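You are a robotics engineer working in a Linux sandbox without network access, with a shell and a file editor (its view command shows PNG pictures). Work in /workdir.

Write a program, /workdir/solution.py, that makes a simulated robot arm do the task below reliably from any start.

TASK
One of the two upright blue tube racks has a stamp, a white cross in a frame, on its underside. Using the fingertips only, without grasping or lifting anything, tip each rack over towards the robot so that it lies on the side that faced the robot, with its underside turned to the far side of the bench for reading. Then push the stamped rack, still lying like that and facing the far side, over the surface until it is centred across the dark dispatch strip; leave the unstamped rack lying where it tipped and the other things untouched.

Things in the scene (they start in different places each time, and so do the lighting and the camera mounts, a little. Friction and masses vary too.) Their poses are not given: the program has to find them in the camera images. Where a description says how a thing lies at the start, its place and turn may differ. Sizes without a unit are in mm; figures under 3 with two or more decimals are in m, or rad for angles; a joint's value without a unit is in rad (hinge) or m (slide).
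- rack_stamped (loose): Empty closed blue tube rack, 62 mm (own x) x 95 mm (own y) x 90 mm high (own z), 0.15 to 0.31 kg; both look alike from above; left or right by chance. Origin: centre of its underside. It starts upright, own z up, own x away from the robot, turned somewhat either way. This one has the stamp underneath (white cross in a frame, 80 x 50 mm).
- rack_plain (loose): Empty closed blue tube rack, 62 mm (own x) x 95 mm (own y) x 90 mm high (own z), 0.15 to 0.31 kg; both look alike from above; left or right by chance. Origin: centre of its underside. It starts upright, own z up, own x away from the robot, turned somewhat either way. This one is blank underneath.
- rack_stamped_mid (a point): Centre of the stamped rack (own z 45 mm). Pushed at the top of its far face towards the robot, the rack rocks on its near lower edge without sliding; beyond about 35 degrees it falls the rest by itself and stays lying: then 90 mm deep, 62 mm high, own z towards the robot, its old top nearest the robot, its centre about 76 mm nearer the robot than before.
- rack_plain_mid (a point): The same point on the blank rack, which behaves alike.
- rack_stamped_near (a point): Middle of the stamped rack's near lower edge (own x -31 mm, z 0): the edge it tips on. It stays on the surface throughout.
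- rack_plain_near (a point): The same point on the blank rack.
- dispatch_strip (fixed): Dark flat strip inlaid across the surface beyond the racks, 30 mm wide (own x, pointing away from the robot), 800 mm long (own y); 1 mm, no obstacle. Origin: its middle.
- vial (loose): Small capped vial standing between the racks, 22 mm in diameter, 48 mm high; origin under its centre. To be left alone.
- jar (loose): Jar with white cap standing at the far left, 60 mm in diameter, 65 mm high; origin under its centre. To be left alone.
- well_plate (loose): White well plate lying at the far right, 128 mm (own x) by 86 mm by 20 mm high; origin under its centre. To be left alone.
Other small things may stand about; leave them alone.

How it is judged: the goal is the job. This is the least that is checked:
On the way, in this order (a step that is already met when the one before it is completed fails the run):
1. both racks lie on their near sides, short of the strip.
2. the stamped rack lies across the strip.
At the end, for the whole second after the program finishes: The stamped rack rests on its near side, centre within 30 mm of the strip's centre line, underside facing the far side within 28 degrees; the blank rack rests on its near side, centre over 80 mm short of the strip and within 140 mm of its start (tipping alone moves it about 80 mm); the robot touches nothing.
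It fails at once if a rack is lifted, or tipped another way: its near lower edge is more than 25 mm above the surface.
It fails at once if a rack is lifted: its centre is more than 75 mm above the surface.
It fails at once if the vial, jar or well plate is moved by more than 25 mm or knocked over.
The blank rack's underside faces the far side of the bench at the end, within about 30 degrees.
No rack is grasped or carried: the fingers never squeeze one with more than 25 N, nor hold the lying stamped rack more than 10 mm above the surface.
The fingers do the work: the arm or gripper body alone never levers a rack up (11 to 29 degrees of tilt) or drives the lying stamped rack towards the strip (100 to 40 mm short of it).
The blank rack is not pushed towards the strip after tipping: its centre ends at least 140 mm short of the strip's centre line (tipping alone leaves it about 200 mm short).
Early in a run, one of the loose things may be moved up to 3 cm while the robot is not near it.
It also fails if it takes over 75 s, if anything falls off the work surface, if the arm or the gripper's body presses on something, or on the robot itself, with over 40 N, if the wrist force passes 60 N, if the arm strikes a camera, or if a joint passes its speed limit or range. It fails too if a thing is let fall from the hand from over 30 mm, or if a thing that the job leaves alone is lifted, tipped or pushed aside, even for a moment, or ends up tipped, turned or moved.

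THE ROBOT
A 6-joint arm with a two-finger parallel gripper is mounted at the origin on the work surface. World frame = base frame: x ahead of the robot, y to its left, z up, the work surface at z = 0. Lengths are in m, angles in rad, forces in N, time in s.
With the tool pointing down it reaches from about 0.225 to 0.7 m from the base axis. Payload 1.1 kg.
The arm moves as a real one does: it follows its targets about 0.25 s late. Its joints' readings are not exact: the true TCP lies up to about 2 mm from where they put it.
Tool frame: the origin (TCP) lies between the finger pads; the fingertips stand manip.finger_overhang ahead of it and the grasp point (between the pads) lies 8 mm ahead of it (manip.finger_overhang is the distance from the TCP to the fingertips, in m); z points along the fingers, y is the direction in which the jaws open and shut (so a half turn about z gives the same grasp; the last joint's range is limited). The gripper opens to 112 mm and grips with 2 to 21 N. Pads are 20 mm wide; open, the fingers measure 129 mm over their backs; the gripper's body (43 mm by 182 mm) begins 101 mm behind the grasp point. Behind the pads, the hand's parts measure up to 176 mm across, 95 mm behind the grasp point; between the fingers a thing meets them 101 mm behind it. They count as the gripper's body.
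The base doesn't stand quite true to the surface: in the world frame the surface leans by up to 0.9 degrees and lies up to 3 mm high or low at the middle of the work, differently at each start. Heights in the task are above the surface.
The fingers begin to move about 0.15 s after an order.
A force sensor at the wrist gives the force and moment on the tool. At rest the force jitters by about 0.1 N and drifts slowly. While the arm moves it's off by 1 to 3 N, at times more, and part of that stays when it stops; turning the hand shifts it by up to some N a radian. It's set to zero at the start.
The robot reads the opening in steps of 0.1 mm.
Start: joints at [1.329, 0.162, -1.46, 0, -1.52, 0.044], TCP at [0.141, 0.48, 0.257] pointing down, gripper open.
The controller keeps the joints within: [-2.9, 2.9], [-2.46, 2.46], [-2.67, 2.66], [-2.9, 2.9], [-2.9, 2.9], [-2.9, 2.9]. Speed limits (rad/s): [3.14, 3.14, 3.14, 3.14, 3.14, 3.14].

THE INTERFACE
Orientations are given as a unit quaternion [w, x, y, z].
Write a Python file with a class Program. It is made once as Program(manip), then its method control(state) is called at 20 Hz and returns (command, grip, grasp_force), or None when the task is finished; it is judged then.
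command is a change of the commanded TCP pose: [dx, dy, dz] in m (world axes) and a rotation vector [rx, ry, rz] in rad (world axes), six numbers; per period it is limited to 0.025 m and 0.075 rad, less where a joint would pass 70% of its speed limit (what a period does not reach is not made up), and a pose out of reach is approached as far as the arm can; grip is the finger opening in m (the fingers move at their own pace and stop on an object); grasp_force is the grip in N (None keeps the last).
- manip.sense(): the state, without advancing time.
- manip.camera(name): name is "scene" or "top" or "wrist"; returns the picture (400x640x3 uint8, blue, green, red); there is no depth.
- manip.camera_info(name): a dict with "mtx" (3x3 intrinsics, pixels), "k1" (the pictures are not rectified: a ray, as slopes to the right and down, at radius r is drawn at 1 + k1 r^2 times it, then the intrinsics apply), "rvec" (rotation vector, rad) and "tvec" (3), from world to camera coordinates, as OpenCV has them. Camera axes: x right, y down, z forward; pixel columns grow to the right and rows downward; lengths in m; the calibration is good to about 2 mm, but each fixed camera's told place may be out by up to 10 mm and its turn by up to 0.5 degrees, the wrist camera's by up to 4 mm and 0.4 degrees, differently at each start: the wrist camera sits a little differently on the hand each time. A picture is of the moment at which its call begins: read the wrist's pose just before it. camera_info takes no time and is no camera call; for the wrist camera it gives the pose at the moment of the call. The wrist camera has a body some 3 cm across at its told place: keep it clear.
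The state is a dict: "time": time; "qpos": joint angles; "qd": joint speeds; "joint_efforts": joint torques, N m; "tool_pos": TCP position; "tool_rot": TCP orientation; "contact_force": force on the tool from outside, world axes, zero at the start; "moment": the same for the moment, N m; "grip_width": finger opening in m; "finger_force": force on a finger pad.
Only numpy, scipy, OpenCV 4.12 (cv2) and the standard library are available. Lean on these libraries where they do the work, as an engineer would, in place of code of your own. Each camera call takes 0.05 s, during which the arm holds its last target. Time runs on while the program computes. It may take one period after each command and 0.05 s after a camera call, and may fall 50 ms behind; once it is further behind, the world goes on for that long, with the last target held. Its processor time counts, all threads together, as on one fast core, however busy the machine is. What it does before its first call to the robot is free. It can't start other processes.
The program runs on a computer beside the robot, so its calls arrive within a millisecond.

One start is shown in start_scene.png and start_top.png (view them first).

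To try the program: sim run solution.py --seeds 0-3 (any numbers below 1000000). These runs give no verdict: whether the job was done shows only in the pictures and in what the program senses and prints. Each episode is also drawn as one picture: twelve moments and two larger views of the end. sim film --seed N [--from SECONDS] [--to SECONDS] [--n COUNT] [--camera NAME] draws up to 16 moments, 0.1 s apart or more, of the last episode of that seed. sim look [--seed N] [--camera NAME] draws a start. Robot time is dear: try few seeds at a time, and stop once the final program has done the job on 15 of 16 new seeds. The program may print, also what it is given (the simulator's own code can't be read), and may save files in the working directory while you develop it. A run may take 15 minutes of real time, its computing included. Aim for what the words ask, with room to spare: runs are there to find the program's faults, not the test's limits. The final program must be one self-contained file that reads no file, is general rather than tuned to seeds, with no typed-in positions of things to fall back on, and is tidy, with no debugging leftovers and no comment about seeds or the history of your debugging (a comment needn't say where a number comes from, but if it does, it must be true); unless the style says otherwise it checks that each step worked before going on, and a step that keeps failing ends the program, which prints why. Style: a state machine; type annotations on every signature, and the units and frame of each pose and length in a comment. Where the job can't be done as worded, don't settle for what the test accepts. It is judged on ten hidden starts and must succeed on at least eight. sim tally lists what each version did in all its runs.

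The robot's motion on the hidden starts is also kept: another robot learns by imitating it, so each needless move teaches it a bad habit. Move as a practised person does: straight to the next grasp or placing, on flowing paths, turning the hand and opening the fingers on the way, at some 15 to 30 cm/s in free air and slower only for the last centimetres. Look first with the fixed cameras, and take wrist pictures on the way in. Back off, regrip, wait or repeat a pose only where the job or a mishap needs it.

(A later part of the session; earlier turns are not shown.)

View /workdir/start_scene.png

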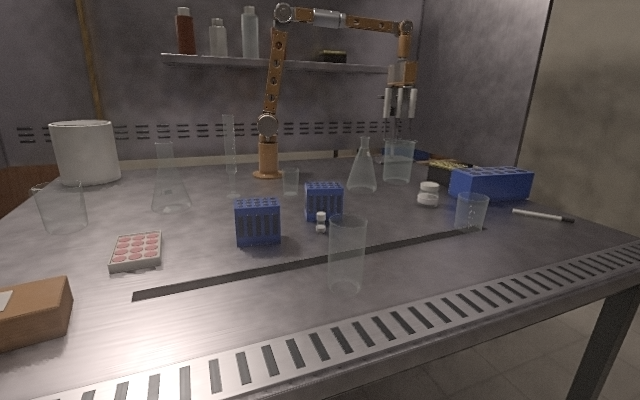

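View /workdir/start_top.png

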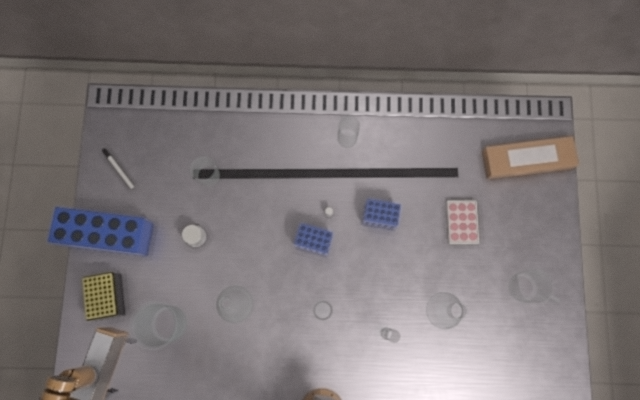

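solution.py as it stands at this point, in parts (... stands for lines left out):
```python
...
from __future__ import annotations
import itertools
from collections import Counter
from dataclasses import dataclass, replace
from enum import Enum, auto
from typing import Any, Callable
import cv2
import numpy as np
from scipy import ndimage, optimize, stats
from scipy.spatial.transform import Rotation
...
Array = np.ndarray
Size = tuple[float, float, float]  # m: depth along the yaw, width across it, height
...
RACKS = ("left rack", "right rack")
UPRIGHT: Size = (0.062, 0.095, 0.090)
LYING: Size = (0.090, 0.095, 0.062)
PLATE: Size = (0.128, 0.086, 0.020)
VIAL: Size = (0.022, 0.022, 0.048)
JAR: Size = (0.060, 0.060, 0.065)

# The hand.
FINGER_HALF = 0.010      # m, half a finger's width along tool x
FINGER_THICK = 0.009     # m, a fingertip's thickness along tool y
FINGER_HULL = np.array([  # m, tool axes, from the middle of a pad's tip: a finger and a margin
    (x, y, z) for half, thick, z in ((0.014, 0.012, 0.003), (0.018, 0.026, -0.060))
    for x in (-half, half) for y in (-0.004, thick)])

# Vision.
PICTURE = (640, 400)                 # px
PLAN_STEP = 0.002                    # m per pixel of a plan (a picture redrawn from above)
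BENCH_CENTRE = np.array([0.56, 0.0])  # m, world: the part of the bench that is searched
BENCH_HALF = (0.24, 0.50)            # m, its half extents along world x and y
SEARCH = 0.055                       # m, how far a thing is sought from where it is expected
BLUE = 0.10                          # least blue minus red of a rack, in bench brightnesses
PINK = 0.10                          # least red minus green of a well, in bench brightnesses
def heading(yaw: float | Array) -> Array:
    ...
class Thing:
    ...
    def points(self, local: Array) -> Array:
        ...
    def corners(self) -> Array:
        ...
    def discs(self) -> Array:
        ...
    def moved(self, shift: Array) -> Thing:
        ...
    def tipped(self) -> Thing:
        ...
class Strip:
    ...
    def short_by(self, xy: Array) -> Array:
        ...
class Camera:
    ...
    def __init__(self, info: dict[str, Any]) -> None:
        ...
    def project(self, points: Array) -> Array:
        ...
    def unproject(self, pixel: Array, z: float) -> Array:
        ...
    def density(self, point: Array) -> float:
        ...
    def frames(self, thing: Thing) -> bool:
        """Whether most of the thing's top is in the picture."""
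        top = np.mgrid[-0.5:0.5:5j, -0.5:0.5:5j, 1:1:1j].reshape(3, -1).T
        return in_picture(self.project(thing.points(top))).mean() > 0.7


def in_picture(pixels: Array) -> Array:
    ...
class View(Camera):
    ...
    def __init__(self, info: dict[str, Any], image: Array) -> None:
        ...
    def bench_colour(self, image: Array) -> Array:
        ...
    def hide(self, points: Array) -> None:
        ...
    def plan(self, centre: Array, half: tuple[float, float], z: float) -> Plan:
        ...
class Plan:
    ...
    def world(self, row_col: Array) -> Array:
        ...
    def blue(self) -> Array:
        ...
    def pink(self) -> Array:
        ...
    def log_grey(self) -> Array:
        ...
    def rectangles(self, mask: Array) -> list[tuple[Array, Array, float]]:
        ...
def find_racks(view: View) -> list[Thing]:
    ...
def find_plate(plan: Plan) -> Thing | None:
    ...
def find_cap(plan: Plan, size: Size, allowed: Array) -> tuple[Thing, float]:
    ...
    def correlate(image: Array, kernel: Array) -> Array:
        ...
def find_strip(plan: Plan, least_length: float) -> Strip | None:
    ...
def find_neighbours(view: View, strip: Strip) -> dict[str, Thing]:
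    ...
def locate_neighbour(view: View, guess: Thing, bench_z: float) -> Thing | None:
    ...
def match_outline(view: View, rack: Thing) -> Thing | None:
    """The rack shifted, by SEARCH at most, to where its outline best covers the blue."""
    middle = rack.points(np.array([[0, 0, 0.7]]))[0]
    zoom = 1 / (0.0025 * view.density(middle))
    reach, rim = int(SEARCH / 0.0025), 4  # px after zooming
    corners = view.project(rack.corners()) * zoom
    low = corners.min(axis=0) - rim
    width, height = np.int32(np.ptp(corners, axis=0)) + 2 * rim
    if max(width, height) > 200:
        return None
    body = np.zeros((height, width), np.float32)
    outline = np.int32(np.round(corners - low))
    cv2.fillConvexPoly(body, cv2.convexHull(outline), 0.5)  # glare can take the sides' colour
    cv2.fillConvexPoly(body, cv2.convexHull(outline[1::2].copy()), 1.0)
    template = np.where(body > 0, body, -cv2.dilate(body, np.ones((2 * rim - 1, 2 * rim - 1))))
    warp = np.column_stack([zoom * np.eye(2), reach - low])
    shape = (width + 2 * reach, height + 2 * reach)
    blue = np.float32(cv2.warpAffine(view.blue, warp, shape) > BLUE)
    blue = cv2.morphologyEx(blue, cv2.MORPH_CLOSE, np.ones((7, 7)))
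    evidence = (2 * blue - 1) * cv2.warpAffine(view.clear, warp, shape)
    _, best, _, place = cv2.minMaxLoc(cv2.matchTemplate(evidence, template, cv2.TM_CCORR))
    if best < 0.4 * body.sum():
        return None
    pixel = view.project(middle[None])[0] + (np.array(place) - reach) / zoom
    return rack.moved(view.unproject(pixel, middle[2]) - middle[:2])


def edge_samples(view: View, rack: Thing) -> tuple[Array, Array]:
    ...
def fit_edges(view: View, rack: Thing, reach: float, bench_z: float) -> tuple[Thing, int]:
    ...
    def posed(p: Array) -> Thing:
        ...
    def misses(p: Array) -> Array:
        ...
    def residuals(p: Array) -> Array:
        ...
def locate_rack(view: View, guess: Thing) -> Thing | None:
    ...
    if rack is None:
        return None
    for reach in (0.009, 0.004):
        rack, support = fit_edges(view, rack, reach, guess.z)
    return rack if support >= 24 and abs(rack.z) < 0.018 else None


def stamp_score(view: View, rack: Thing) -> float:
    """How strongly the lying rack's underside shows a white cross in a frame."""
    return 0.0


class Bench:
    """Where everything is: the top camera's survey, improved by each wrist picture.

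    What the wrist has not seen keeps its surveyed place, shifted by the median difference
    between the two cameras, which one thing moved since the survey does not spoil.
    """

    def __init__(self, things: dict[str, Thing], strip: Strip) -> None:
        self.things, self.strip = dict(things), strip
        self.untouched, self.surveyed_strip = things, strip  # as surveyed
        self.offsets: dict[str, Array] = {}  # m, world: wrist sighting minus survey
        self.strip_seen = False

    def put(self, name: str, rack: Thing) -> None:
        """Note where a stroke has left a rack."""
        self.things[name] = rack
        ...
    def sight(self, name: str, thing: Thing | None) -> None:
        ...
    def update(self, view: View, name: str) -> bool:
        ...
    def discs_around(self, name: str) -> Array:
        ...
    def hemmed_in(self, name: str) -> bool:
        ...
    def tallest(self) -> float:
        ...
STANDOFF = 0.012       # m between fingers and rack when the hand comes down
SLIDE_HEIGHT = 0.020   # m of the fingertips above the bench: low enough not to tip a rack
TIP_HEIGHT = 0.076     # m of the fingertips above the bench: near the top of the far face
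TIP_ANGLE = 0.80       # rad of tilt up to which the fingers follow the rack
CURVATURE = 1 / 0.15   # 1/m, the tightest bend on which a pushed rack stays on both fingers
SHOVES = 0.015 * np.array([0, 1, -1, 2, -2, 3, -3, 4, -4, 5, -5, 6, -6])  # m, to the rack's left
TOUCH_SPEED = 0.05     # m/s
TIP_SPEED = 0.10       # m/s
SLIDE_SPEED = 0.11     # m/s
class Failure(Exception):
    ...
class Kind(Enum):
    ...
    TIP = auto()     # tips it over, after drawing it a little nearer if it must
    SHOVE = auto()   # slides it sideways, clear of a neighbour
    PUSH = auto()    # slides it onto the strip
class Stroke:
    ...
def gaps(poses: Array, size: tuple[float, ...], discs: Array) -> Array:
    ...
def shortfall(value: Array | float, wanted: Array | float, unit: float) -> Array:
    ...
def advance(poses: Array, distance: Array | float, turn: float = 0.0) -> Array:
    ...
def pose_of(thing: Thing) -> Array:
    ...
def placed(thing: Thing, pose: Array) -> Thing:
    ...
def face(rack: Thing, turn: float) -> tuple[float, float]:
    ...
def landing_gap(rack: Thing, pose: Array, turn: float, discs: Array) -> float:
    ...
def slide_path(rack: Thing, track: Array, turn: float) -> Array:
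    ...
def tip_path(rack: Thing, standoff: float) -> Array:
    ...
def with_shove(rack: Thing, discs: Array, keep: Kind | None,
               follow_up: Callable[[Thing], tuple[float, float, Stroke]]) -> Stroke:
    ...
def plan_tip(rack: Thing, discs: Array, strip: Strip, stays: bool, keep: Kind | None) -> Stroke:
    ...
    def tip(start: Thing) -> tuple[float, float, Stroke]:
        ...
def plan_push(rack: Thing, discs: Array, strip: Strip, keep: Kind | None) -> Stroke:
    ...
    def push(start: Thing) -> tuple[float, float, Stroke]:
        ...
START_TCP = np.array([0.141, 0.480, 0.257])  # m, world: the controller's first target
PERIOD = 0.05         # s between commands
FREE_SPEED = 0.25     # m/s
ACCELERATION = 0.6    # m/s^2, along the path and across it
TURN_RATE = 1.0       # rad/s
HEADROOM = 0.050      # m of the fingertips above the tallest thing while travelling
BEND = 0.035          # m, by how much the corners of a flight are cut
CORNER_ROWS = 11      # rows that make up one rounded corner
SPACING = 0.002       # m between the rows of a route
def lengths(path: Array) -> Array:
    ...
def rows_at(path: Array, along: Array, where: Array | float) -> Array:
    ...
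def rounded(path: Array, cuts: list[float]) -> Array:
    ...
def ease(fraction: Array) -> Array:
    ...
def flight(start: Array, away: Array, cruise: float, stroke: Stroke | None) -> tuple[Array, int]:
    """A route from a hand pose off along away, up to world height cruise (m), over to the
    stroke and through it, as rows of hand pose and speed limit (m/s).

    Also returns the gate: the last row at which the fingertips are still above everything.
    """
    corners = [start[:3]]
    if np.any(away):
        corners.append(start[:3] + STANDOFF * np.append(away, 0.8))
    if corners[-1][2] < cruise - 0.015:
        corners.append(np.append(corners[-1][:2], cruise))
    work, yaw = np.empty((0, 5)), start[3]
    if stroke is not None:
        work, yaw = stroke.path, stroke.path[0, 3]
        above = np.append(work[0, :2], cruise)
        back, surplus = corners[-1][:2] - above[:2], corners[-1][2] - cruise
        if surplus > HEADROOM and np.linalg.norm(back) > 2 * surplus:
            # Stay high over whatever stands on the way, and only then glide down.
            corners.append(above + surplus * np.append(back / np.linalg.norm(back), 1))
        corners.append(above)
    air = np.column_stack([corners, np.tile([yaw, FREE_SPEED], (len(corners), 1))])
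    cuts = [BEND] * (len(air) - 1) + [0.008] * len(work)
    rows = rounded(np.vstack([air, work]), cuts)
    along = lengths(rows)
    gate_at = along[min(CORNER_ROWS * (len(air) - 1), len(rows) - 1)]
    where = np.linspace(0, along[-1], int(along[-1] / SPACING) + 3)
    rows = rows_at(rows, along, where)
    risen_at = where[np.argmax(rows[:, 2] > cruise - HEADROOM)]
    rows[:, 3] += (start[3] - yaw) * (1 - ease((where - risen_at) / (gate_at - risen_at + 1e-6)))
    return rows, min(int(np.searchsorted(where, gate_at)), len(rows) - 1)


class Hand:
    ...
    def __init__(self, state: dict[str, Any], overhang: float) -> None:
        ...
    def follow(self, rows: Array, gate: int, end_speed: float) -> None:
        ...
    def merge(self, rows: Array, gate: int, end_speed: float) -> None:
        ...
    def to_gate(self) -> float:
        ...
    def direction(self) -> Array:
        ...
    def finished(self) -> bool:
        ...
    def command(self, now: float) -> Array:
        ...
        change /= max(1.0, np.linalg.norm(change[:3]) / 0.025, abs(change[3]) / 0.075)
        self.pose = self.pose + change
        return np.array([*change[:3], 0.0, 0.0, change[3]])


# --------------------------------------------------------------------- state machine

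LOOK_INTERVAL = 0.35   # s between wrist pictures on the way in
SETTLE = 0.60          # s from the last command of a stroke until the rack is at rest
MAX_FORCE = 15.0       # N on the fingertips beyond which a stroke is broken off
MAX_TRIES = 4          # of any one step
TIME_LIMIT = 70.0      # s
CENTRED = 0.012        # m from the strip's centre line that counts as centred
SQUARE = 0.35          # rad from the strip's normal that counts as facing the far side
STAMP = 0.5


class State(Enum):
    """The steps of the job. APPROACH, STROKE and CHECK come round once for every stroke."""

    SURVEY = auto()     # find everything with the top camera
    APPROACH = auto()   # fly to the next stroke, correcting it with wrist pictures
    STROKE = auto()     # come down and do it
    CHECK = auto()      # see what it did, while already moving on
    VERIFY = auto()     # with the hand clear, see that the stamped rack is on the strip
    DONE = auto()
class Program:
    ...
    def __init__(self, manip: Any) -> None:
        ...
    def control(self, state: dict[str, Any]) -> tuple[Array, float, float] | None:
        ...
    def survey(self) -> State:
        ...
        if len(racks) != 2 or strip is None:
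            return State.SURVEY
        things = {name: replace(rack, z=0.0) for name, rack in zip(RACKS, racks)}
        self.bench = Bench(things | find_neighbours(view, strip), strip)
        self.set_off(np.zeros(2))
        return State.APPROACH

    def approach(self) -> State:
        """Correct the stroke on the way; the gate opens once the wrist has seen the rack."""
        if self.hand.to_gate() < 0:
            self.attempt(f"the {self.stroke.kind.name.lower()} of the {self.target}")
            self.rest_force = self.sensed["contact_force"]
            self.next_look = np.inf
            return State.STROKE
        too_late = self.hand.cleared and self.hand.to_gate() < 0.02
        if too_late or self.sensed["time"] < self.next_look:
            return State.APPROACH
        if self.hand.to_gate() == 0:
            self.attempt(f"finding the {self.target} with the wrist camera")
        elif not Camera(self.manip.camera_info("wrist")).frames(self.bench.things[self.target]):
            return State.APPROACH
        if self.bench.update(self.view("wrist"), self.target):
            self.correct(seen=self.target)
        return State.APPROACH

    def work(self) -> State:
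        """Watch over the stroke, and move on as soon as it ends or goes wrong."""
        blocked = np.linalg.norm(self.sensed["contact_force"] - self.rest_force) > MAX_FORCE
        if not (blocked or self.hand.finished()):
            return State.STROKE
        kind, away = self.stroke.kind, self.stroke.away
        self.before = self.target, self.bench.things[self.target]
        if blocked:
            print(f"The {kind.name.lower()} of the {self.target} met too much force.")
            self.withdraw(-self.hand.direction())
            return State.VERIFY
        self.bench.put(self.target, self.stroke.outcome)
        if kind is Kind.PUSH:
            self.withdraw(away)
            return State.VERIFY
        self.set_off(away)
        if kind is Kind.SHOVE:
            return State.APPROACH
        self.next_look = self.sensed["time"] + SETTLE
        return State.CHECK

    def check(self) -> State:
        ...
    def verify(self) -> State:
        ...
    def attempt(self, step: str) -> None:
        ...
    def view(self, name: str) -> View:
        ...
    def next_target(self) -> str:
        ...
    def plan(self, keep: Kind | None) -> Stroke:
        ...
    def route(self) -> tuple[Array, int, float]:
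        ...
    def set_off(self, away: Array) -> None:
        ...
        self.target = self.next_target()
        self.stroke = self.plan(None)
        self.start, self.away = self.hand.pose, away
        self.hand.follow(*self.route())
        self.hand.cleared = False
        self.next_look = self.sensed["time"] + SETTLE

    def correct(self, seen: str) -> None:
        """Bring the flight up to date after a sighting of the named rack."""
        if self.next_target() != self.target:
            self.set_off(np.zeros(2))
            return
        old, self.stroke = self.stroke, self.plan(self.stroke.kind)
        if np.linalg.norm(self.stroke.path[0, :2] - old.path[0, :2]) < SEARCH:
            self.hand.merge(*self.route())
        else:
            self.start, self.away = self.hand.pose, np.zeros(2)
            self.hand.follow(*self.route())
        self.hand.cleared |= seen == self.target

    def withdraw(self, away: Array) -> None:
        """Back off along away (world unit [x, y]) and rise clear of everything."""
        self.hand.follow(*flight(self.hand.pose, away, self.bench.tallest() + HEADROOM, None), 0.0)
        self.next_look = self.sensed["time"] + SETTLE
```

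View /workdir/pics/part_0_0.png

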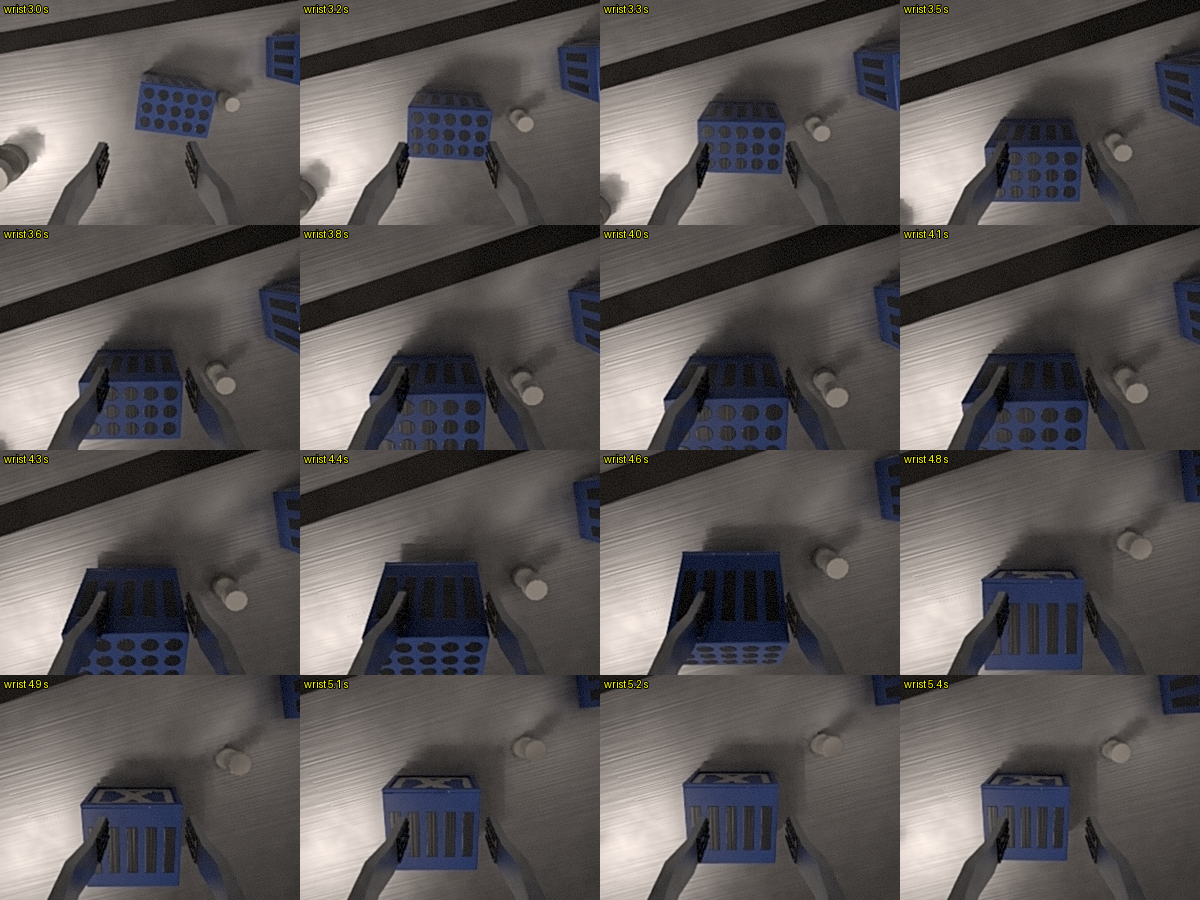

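```bash
cd /workdir; python3 - <<'E'
s=open('solution.py').read()
def cut(s,x,y,new):
    i=s.index(x);j=s.index(y,i) if y else len(s);return s[:i]+new+s[j:]
def rep(a,b):
    global s
    assert a in s,a
    s=s.replace(a,b)
s=cut(s,"def stamp_score","class Bench:",'''def stamp_score(view: View, rack: Thing) -> float:
    """Correlation of the lying rack's underside with a white cross in a frame."""
    pattern = np.zeros((31, 47), np.float32)  # the underside at 2 mm a pixel
    cv2.rectangle(pattern, (5, 4), (41, 26), 1.0, 2)
    cv2.line(pattern, (15, 6), (31, 24), 1.0, 3)
    cv2.line(pattern, (15, 24), (31, 6), 1.0, 3)
    slack = 13  # px each way, for the camera's calibration
    up, across = np.mgrid[-15 - slack:16 + slack, -23 - slack:24 + slack] * 0.002
    local = np.stack([np.full(up.shape, 0.5), across / LYING[1], 0.5 + up / LYING[2]], axis=-1)
    pixels = view.project(rack.points(local.reshape(-1, 3))).reshape(*up.shape, 2)
    red = cv2.remap(view.image, np.float32(pixels), None, cv2.INTER_LINEAR)[..., 2]
    pattern = cv2.GaussianBlur(pattern, (0, 0), 1.0)
    return float(cv2.matchTemplate(np.log(red + 0.1), pattern, cv2.TM_CCOEFF_NORMED).max())


''')
rep('''        """Whether most of the thing's top is in the picture."""''','''        """Whether nearly all of the thing's top is in the picture."""''')
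rep(".mean() > 0.7\n",".mean() > 0.9\n")
rep('''    blue = np.float32(cv2.warpAffine(view.blue, warp, shape) > BLUE)
''','''    blue = cv2.warpAffine(view.blue, warp, shape)
    blue = np.float32(blue > max(BLUE, 0.35 * np.percentile(blue, 98)))
''')
rep("cv2.convexHull(outline), 0.5)","cv2.convexHull(outline), 0.3)")
rep("np.where(body > 0, body, -cv2.dilate(body, np.ones((2 * rim - 1, 2 * rim - 1))))","np.where(body > 0, body, -cv2.dilate(body, np.ones((2 * rim - 1, 2 * rim - 1))))")
rep("best < 0.4 * body.sum()","best < 0.3 * np.sum(body * seen_part)") if 0 else None
rep("((0.014, 0.012, 0.003), (0.018, 0.026, -0.060))","((0.012, 0.011, 0.001), (0.014, 0.024, -0.070))")
rep("for y in (-0.004, thick)","for y in (-0.003, thick)")
s=cut(s,"    def approach(self)","    def work(self)",'''    def approach(self) -> State:
        """Correct the stroke with wrist pictures until the hand passes the gate."""
        if self.hand.to_gate() < 0:
            self.attempt(f"the {self.stroke.kind.name.lower()} of the {self.target}")
            self.rest_force = self.sensed["contact_force"]
            return State.STROKE
        if self.hand.cleared or self.sensed["time"] < self.next_look:
            return State.APPROACH
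        distance = self.distance_to_target()
        framed = Camera(self.manip.camera_info("wrist")).frames(self.bench.things[self.target])
        if self.hand.to_gate() == 0 and distance < NEAR:
            self.attempt(f"finding the {self.target} with the wrist camera")
        elif not framed or NEAR < distance < NEAR + 0.025:  # save the look for within NEAR
            return State.APPROACH
        if self.bench.update(self.view("wrist"), self.target):
            self.correct(seen=self.target)
        return State.APPROACH

''')
s=cut(s,"    def correct(self","    def withdraw(",'''    def correct(self, seen: str) -> None:
        """Bring the flight up to date after a sighting of the named rack.

        A rack may yet be moved while the hand is far from it, so only a sighting from near
        by opens the gate, and only if the hand has room left to make the correction.
        """
        if self.next_target() != self.target:
            self.set_off(np.zeros(2))
            return
        old, self.stroke = self.stroke, self.plan(self.stroke.kind)
        change = np.linalg.norm(self.stroke.path[0, :2] - old.path[0, :2])  # m
        self.hand.cleared = (seen == self.target and self.distance_to_target() < NEAR
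                             and change < 0.005 + 0.3 * self.hand.to_gate())
        if change < SEARCH:
            self.hand.merge(*self.route())
        else:
            self.start, self.away = self.hand.pose, np.zeros(2)
            self.hand.follow(*self.route())

    def distance_to_target(self) -> float:
        """Distance (m) from the TCP to the centre of the target rack's footprint."""
        rack = self.bench.things[self.target]
        return float(np.linalg.norm(self.sensed["tool_pos"] - np.append(rack.xy, rack.z)))

''')
rep("LOOK_INTERVAL = 0.35   # s between wrist pictures on the way in\n","LOOK_INTERVAL = 0.30   # s between wrist pictures on the way in\nNEAR = 0.180           # m from the TCP to a rack's footprint, for the last look at it\n")
rep("STAMP = 0.5\n","STAMP = 0.5            # least correlation of an underside with the stamp\n")
rep('''    if corners[-1][2] < cruise - 0.015:
        corners.append(np.append(corners[-1][:2], cruise))
    work''','''    if corners[-1][2] < cruise - HEADROOM + 0.010:
        corners.append(np.append(corners[-1][:2], cruise))
    work''')
s=cut(s,"        if surplus > HEADROOM","        corners.append(above)",'''        span = np.linalg.norm(back)
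        if surplus > HEADROOM and span > 2 * (surplus + BEND):
            # Stay high over whatever stands on the way, and only then glide down.
            corners.append(above + np.append(back / span * (surplus + BEND), surplus))
            corners.append(above + np.append(back / span * BEND, 0.0))
        elif surplus < -0.015 and span > 2 * BEND:
            corners.append(above + np.append(back / span * (span - BEND), 0.0))
''')
open('solution.py','w').write(s)
E
cat > t8.py <<'E'
from solution import *
import pickle,glob,sys
for f in sorted(glob.glob('runs/*.pkl')):
    L,V,E=pickle.load(open(f,'rb'));s=f
    for v in V:
        if v['name']=='scene':
            w=View(v['info'],v['im']);s+=' | '+str([round(stamp_score(w,Thing(*v['things'][k])),2) for k in RACKS if v['things'][k][2]==LYING])
    print(s)
E
python3 t8.py; cat solution.py tail.py > dev.py; sim run dev.py --seeds 0-1; for f in $(ls -t runs/*.txt | head -2); do cat $f;done
```

```text
runs/102256624.pkl | [0.84] | [0.84, 0.14] | [0.84, 0.14] | [0.84, 0.15] | [0.84, 0.15] | [0.85, 0.14]
seed 0: ran (14.8 s, 0.05 s of it while the program computed)
  peaks (forces smoothed over 0.04 s; joint_speed as a share of its limit): {'wrist_N': 4.49, 'joint_speed': 0.26}
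  printed:
    Done: the left rack has the stamp and lies 6 mm from the strip's centre line, turned by -0 degrees.
    id 102256624 offsets {'left ': [-2.0, 12.0], 'jar': [-11.0, 1.0], 'vial': [-7.0, -5.0], 'right': [-10.0, -1.0]} short [6, 166] yaw [1, 0] stamps [0.83, 0.11] strokes ['tip o left 1', 'tip oright 1', 'push  left 1'] other []
seed 1: ran (14.1 s)
  peaks (forces smoothed over 0.04 s; joint_speed as a share of its limit): {'wrist_N': 2.96, 'joint_speed': 0.27}
  printed:
    Done: the right rack has the stamp and lies 8 mm from the strip's centre line, turned by -0 degrees.
    id 94163086 offsets {'left ': [5.0, -14.0], 'jar': [7.0, -13.0], 'vial': [8.0, -14.0], 'right': [-4.0, -31.0]} short [300, 8] yaw [11, -3] stamps [0.08, 0.8] strokes ['tip o left 1', 'tip oright 1', 'push right 1'] other []
seed 0 drawn, picture: /workdir/pics/film_12_0.png
seed 1 drawn, picture: /workdir/pics/film_12_1.png
2 run
0.00 SUR>APP t   cpu368 l TIP17 g706 L(554.4,42.2,-15.6d,z0.0) R(593.8,-165.3,-0.2d,z0.0) v[536. -44.] strip678.4 []
2.15 APP>APP w   cpu 72 l TIP17 g221 L(542.3,39.2,-15.9d,z0.0) R(582.2,-168.3,-0.2d,z0.0) v[524. -47.] strip666.7 []
2.45 APP>APP w   cpu 87 l TIP17 g170 L(542.6,39.9,-16.1d,z-0.0) R(583.8,-167.6,-0.2d,z-0.0) v[526. -47.] strip668.4 []
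2.75 APP>APP w   cpu 58 l TIP17 g103 L(542.8,40.2,-16.1d,z-0.1) R(582.8,-166.7,-0.2d,z-0.1) v[528. -45.] strip667.4 []
3.20 APP>APP w   cpu 69 l TIP17 g32 L(552.0,53.5,-15.9d,z0.2) R(585.6,-164.3,-0.2d,z0.2) v[528. -46.] strip669.4w []
3.50 APP>APP w   cpu 76 l TIP17 g1 L(552.2,54.2,-15.7d,z1.1) R(585.4,-164.3,-0.2d,z1.1) v[528. -46.] strip669.7w []
3.65 APP>STR     cpu  1 l TIP17 g-10 L(552.2,54.2,-15.7d,z1.1) R(585.4,-164.3,-0.2d,z1.1) v[528. -46.] strip669.7w []
4.95 STR>CHE     cpu  8 r TIP17 g300 L(479.0,74.8,-15.7d,z1.1) R(585.4,-164.3,-0.2d,z1.1) v[528. -46.] strip669.7w []
5.55 CHE>APP w+s cpu121 r TIP17 g202 L(480.6,74.5,-16.0d,z2.6) R(585.2,-164.3,-0.2d,z2.6) v[527. -46.] strip669.7w [0.83]
6.35 APP>APP w   cpu 75 r TIP17 g41 L(480.6,74.5,-16.0d,z2.6) R(583.6,-166.9,1.2d,z-1.7) v[525. -46.] strip671.1w [0.83]
6.65 APP>APP w   cpu 57 r TIP17 g4 L(480.6,74.5,-16.0d,z2.6) R(583.9,-166.3,0.6d,z-0.9) v[525. -46.] strip671.4w [0.83]
6.80 APP>STR     cpu  1 r TIP17 g-10 L(480.6,74.5,-16.0d,z2.6) R(583.9,-166.3,0.6d,z-0.9) v[525. -46.] strip671.4w [0.83]
8.15 STR>CHE     cpu 13 l PUSH22 g317 L(480.6,74.5,-16.0d,z2.6) R(507.9,-167.0,0.6d,z-0.9) v[525. -46.] strip671.4w [0.83]
8.75 CHE>APP w+s cpu113 l PUSH22 g201 L(480.6,74.5,-16.0d,z2.6) R(508.8,-167.5,0.4d,z-0.2) v[529. -44.] strip671.4w [0.83, 0.11]
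9.25 APP>APP w   cpu 75 l PUSH22 g94 L(481.5,73.2,-15.6d,z3.1) R(508.8,-167.5,0.4d,z-0.2) v[529. -47.] strip671.4w [0.83, 0.11]
9.95 APP>STR     cpu  1 l PUSH22 g-12 L(481.5,73.2,-15.6d,z3.1) R(508.8,-167.5,0.4d,z-0.2) v[529. -47.] strip671.4w [0.83, 0.11]
12.60 STR>VER     cpu  2 l PUSH22 g95 L(669.8,71.3,1.5d,z3.1) R(508.8,-167.5,0.4d,z-0.2) v[529. -47.] strip671.4w [0.83, 0.11]
13.45 VER>DON w   cpu 43 l PUSH22 g0 L(662.4,72.7,1.4d,z2.7) R(508.8,-167.5,0.4d,z-0.2) v[529. -49.] strip670.0w [0.83, 0.11]
0.00 SUR>APP t   cpu311 l TIP17 g497 L(473.2,255.8,10.7d,z0.0) R(550.6,-126.8,15.4d,z0.0) v[478.  48.] strip681.0 []
1.30 APP>APP w   cpu 49 l TIP17 g234 L(477.8,238.4,12.2d,z-3.2) R(555.3,-144.2,15.4d,z-3.2) v[483.  31.] strip686.4 []
1.60 APP>APP w   cpu 71 l TIP17 g182 L(478.2,239.6,11.3d,z-3.8) R(555.7,-143.0,15.4d,z-3.8) v[483.  32.] strip686.7 []
1.95 APP>APP w   cpu 57 l TIP17 g108 L(478.3,240.4,10.6d,z-4.5) R(555.8,-142.2,15.4d,z-4.5) v[483.  33.] strip686.8 []
2.25 APP>APP w   cpu 55 l TIP17 g49 L(478.6,240.6,11.3d,z-4.9) R(556.5,-142.6,15.4d,z-4.9) v[484.  32.] strip687.4 []
2.55 APP>APP w   cpu 96 l TIP17 g18 L(478.6,241.6,11.1d,z-3.6) R(556.9,-140.6,15.4d,z-3.6) v[484.  34.] strip687.8 []
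2.80 APP>STR     cpu  1 l TIP17 g-11 L(478.6,241.6,11.1d,z-3.6) R(556.9,-140.6,15.4d,z-3.6) v[484.  34.] strip687.8 []
4.10 STR>CHE     cpu  8 r TIP17 g436 L(404.0,227.0,11.1d,z-3.6) R(556.9,-140.6,15.4d,z-3.6) v[484.  34.] strip687.8 []
4.70 CHE>APP w+s cpu130 r TIP17 g334 L(401.6,226.8,10.7d,z-1.6) R(557.8,-140.8,15.4d,z-1.6) v[486.  34.] strip688.7 [0.09]
5.85 APP>APP w   cpu 76 r TIP17 g79 L(401.6,226.8,10.7d,z-1.6) R(546.3,-157.6,14.9d,z-2.0) v[486.  34.] strip687.8 [0.09]
6.20 APP>APP w   cpu 52 r TIP17 g26 L(401.6,226.8,10.7d,z-1.6) R(546.7,-157.7,15.2d,z-2.3) v[486.  34.] strip691.4w [0.09]
6.50 APP>APP w   cpu 66 r TIP17 g-2 L(401.6,226.8,10.7d,z-1.6) R(546.8,-157.7,14.3d,z-2.2) v[486.  34.] strip691.3w [0.09]
6.60 APP>STR     cpu  1 r TIP17 g-7 L(401.6,226.8,10.7d,z-1.6) R(546.8,-157.7,14.3d,z-2.2) v[486.  34.] strip691.3w [0.09]
7.95 STR>CHE     cpu 24 r PUSH25 g129 L(401.6,226.8,10.7d,z-1.6) R(473.2,-176.5,14.3d,z-2.2) v[486.  34.] strip691.3w [0.09]
8.55 CHE>APP w+s cpu108 r PUSH25 g28 L(401.6,226.8,10.7d,z-1.6) R(471.1,-178.4,14.9d,z-1.6) v[486.  34.] strip691.3w [0.08, 0.8]
8.95 APP>STR     cpu  1 r PUSH25 g-14 L(401.6,226.8,10.7d,z-1.6) R(471.1,-178.4,14.9d,z-1.6) v[486.  34.] strip691.3w [0.08, 0.8]
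11.85 STR>VER     cpu  3 r PUSH25 g99 L(401.6,226.8,10.7d,z-1.6) R(685.0,-179.8,-2.2d,z-1.6) v[486.  34.] strip691.3w [0.08, 0.8]
12.75 VER>DON w   cpu 56 r PUSH25 g0 L(401.6,226.8,10.7d,z-1.6) R(678.3,-181.2,-2.5d,z-2.6) v[486.  34.] strip692.8w [0.08, 0.8]
```

View /workdir/pics/film_12_1.png

```bash
cd /workdir; cat > trace.py <<'E'
import pickle,sys,numpy as np,cv2
rows=[]
for i in sys.argv[1:]:
    L,V,E=pickle.load(open(f'runs/{i}.pkl','rb'))
    t=np.array([l[0]['time'] for l in L]);P=np.array([l[0]['tool_pos'] for l in L])-[0,0,.019];C=np.array([l[1] for l in L]);F=np.array([l[0]['contact_force'] for l in L])
    im=np.full((420,1800,3),255,'u1')
    pl=lambda x,y,c:cv2.polylines(im,[np.int32(np.c_[x,y]*16)],False,c,1,cv2.LINE_AA,4)
    for Q,c in((C,(0,0,255)),(P,(0,0,0))):
        pl(250-Q[:,1]*600+50,420-(Q[:,0]-.1)*600,c); pl(520+(Q[:,0]-.3)*1200,400-Q[:,2]*1500,c)
    v=np.linalg.norm(np.diff(P,axis=0),axis=1)/np.diff(t)
    for y in(0,.1,.2,.3): pl([1050,1800],[400-y*1200]*2,(200,200,200))
    k=750/max(t[-1],15)
    pl(1050+t[1:]*k,400-v*1200,(0,0,0));pl(1050+t*k,400-P[:,2]*1200,(255,0,0))
    rows.append(im)
cv2.imwrite('m.png',np.vstack(rows))
E
python3 trace.py 102256624 94163086; python3 -c "
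import pickle,numpy as np
np.set_printoptions(precision=1,suppress=True,linewidth=200)
L,V,E=pickle.load(open('runs/94163086.pkl','rb'))
for st,p,s in L[::2]:
  if st['time']>8.8: print(round(st['time'],2),s[:3],p[:3]*1000,(st['tool_pos']-[0,0,.019])*1000,st['contact_force'])
"
```

View /workdir/m.png

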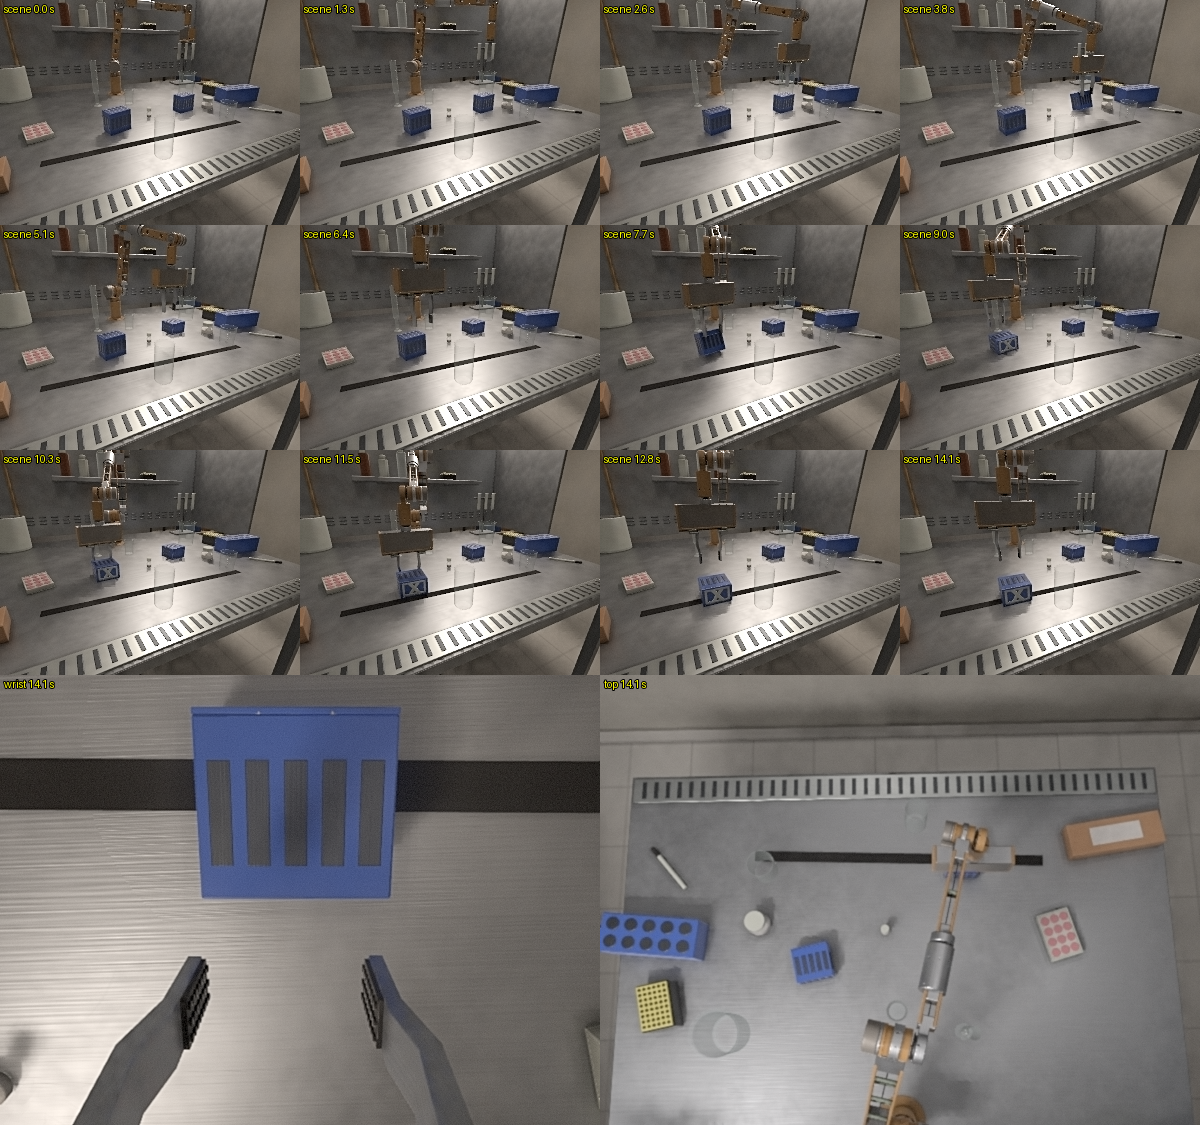

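```text
8.85 APP [ 406.5 -195.6   81.8] [ 423.9 -190.3  108.2] [-4.2 -1.   0.4]
8.95 STR [ 406.4 -195.6   65.5] [ 416.4 -192.6  101.8] [-4.9 -0.4 -0.1]
9.05 STR [ 406.4 -195.6   52.1] [ 411.4 -194.3   92. ] [-4.2 -0.4 -0.1]
9.15 STR [ 406.4 -195.6   41.2] [ 409.1 -195.4   79.8] [-4.4 -0.3  0.7]
9.25 STR [ 406.4 -195.6   32.4] [ 407.7 -195.8   66.6] [-3.7 -0.2  0.4]
9.35 STR [ 406.4 -195.6   25.2] [ 407.1 -196.    54.3] [-4.7 -1.1  0.1]
9.45 STR [ 408.4 -195.1   19.9] [ 406.8 -196.    43.4] [-4.7  0.  -0.1]
9.55 STR [ 412.9 -193.9   18.4] [ 406.7 -196.    34.3] [-4.1  0.1  0.2]
9.65 STR [ 417.9 -192.1   18.4] [ 407.4 -196.1   27.2] [-4.3 -1.  -0.2]
9.75 STR [ 423.8 -188.8   18.4] [ 409.4 -195.3   22.2] [-4.3 -0.5  0.6]
9.85 STR [ 432.1 -183.9   18.4] [ 411.6 -193.1   19. ] [-4.7 -0.7  0.2]
9.95 STR [ 441.9 -178.9   18.4] [ 417.6 -191.    18.6] [-4.7 -0.5 -0.3]
10.05 STR [ 452.  -174.7   18.4] [ 423.2 -187.3   17.9] [-6.1 -0.3  2.5]
10.15 STR [ 462.7 -172.    18.4] [ 431.4 -183.4   17.8] [-6.9 -0.8  2.5]
10.25 STR [ 473.7 -171.8   18.4] [ 440.6 -179.2   17.7] [-6.7 -0.3  1.9]
10.35 STR [ 484.7 -172.2   18.4] [ 450.6 -175.8   17.5] [-6.6 -0.4  1.2]
10.45 STR [ 495.7 -172.6   18.4] [ 461.2 -173.9   17.4] [-6.9  0.3  1.6]
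10.55 STR [ 506.7 -173.1   18.4] [ 472.1 -173.    17.3] [-6.5 -0.5 -1. ]
10.65 STR [ 517.6 -173.5   18.4] [ 483.  -172.8   17.1] [-6.5  0.  -0.8]
10.75 STR [ 528.6 -173.9   18.4] [ 494. -173.   17.] [-6.5  0.6 -1.1]
10.85 STR [ 539.6 -174.3   18.4] [ 505.  -173.2   16.9] [-7.2  1.1 -0.1]
10.95 STR [ 550.6 -174.7   18.4] [ 516.  -173.6   16.8] [-6.1  0.9  0.1]
11.05 STR [ 561.6 -175.1   18.4] [ 526.9 -174.1   16.7] [-7.3  0.3  0. ]
11.15 STR [ 572.6 -175.5   18.4] [ 538.  -174.5   16.7] [-6.3  0.2 -1.2]
11.25 STR [ 583.6 -176.    18.4] [ 549.  -174.9   16.6] [-6.1  0.5 -0.2]
11.35 STR [ 594.6 -176.4   18.4] [ 560.  -175.3   16.6] [-6.2  1.2 -0.7]
11.45 STR [ 605.6 -176.8   18.4] [ 571.  -175.7   16.5] [-6.4 -0.2 -1.1]
11.55 STR [ 616.6 -177.2   18.4] [ 582.  -176.2   16.5] [-6.7 -0.2 -0. ]
11.65 STR [ 626.2 -177.6   18.4] [ 593.  -176.6   16.4] [-6.8 -0.4 -0.6]
11.75 STR [ 629.7 -177.7   18.4] [ 604.  -177.    16.4] [-6.3 -0.1 -0.4]
11.85 VER [ 629.  -177.7   19.3] [ 614.  -177.4   16.3] [-6.7  0.1  0.2]
11.95 VER [ 623.6 -177.5   23.8] [ 621.  -177.6   16.4] [-5.9 -0.  -0.1]
12.05 VER [ 620.1 -177.3   32.8] [ 624.4 -177.7   17.8] [-5.4  0.1 -0.9]
12.15 VER [ 618.4 -177.3   48.4] [ 624.6 -177.7   19.5] [-5.4  0.2 -1.2]
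12.25 VER [ 618.1 -177.3   70. ] [ 624.1 -177.6   27.2] [-5.5  0.7 -0.2]
12.35 VER [ 618.1 -177.3   90.3] [ 622.  -177.    38.2] [-4.6 -0.  -0.9]
12.45 VER [ 618.1 -177.3  104.7] [ 618.5 -176.3   53.6] [-5.5  0.4  0.2]
12.55 VER [ 618.1 -177.3  112.9] [ 618.5 -176.4   72.3] [-4.8  0.4  1.3]
12.65 VER [ 618.1 -177.3  115. ] [ 618.6 -176.5   89.1] [-5.2  0.3  1.1]
12.75 DON [ 618.1 -177.3  115. ] [ 618.6 -176.6  101.6] [-6.  -0.6  1.1]
```

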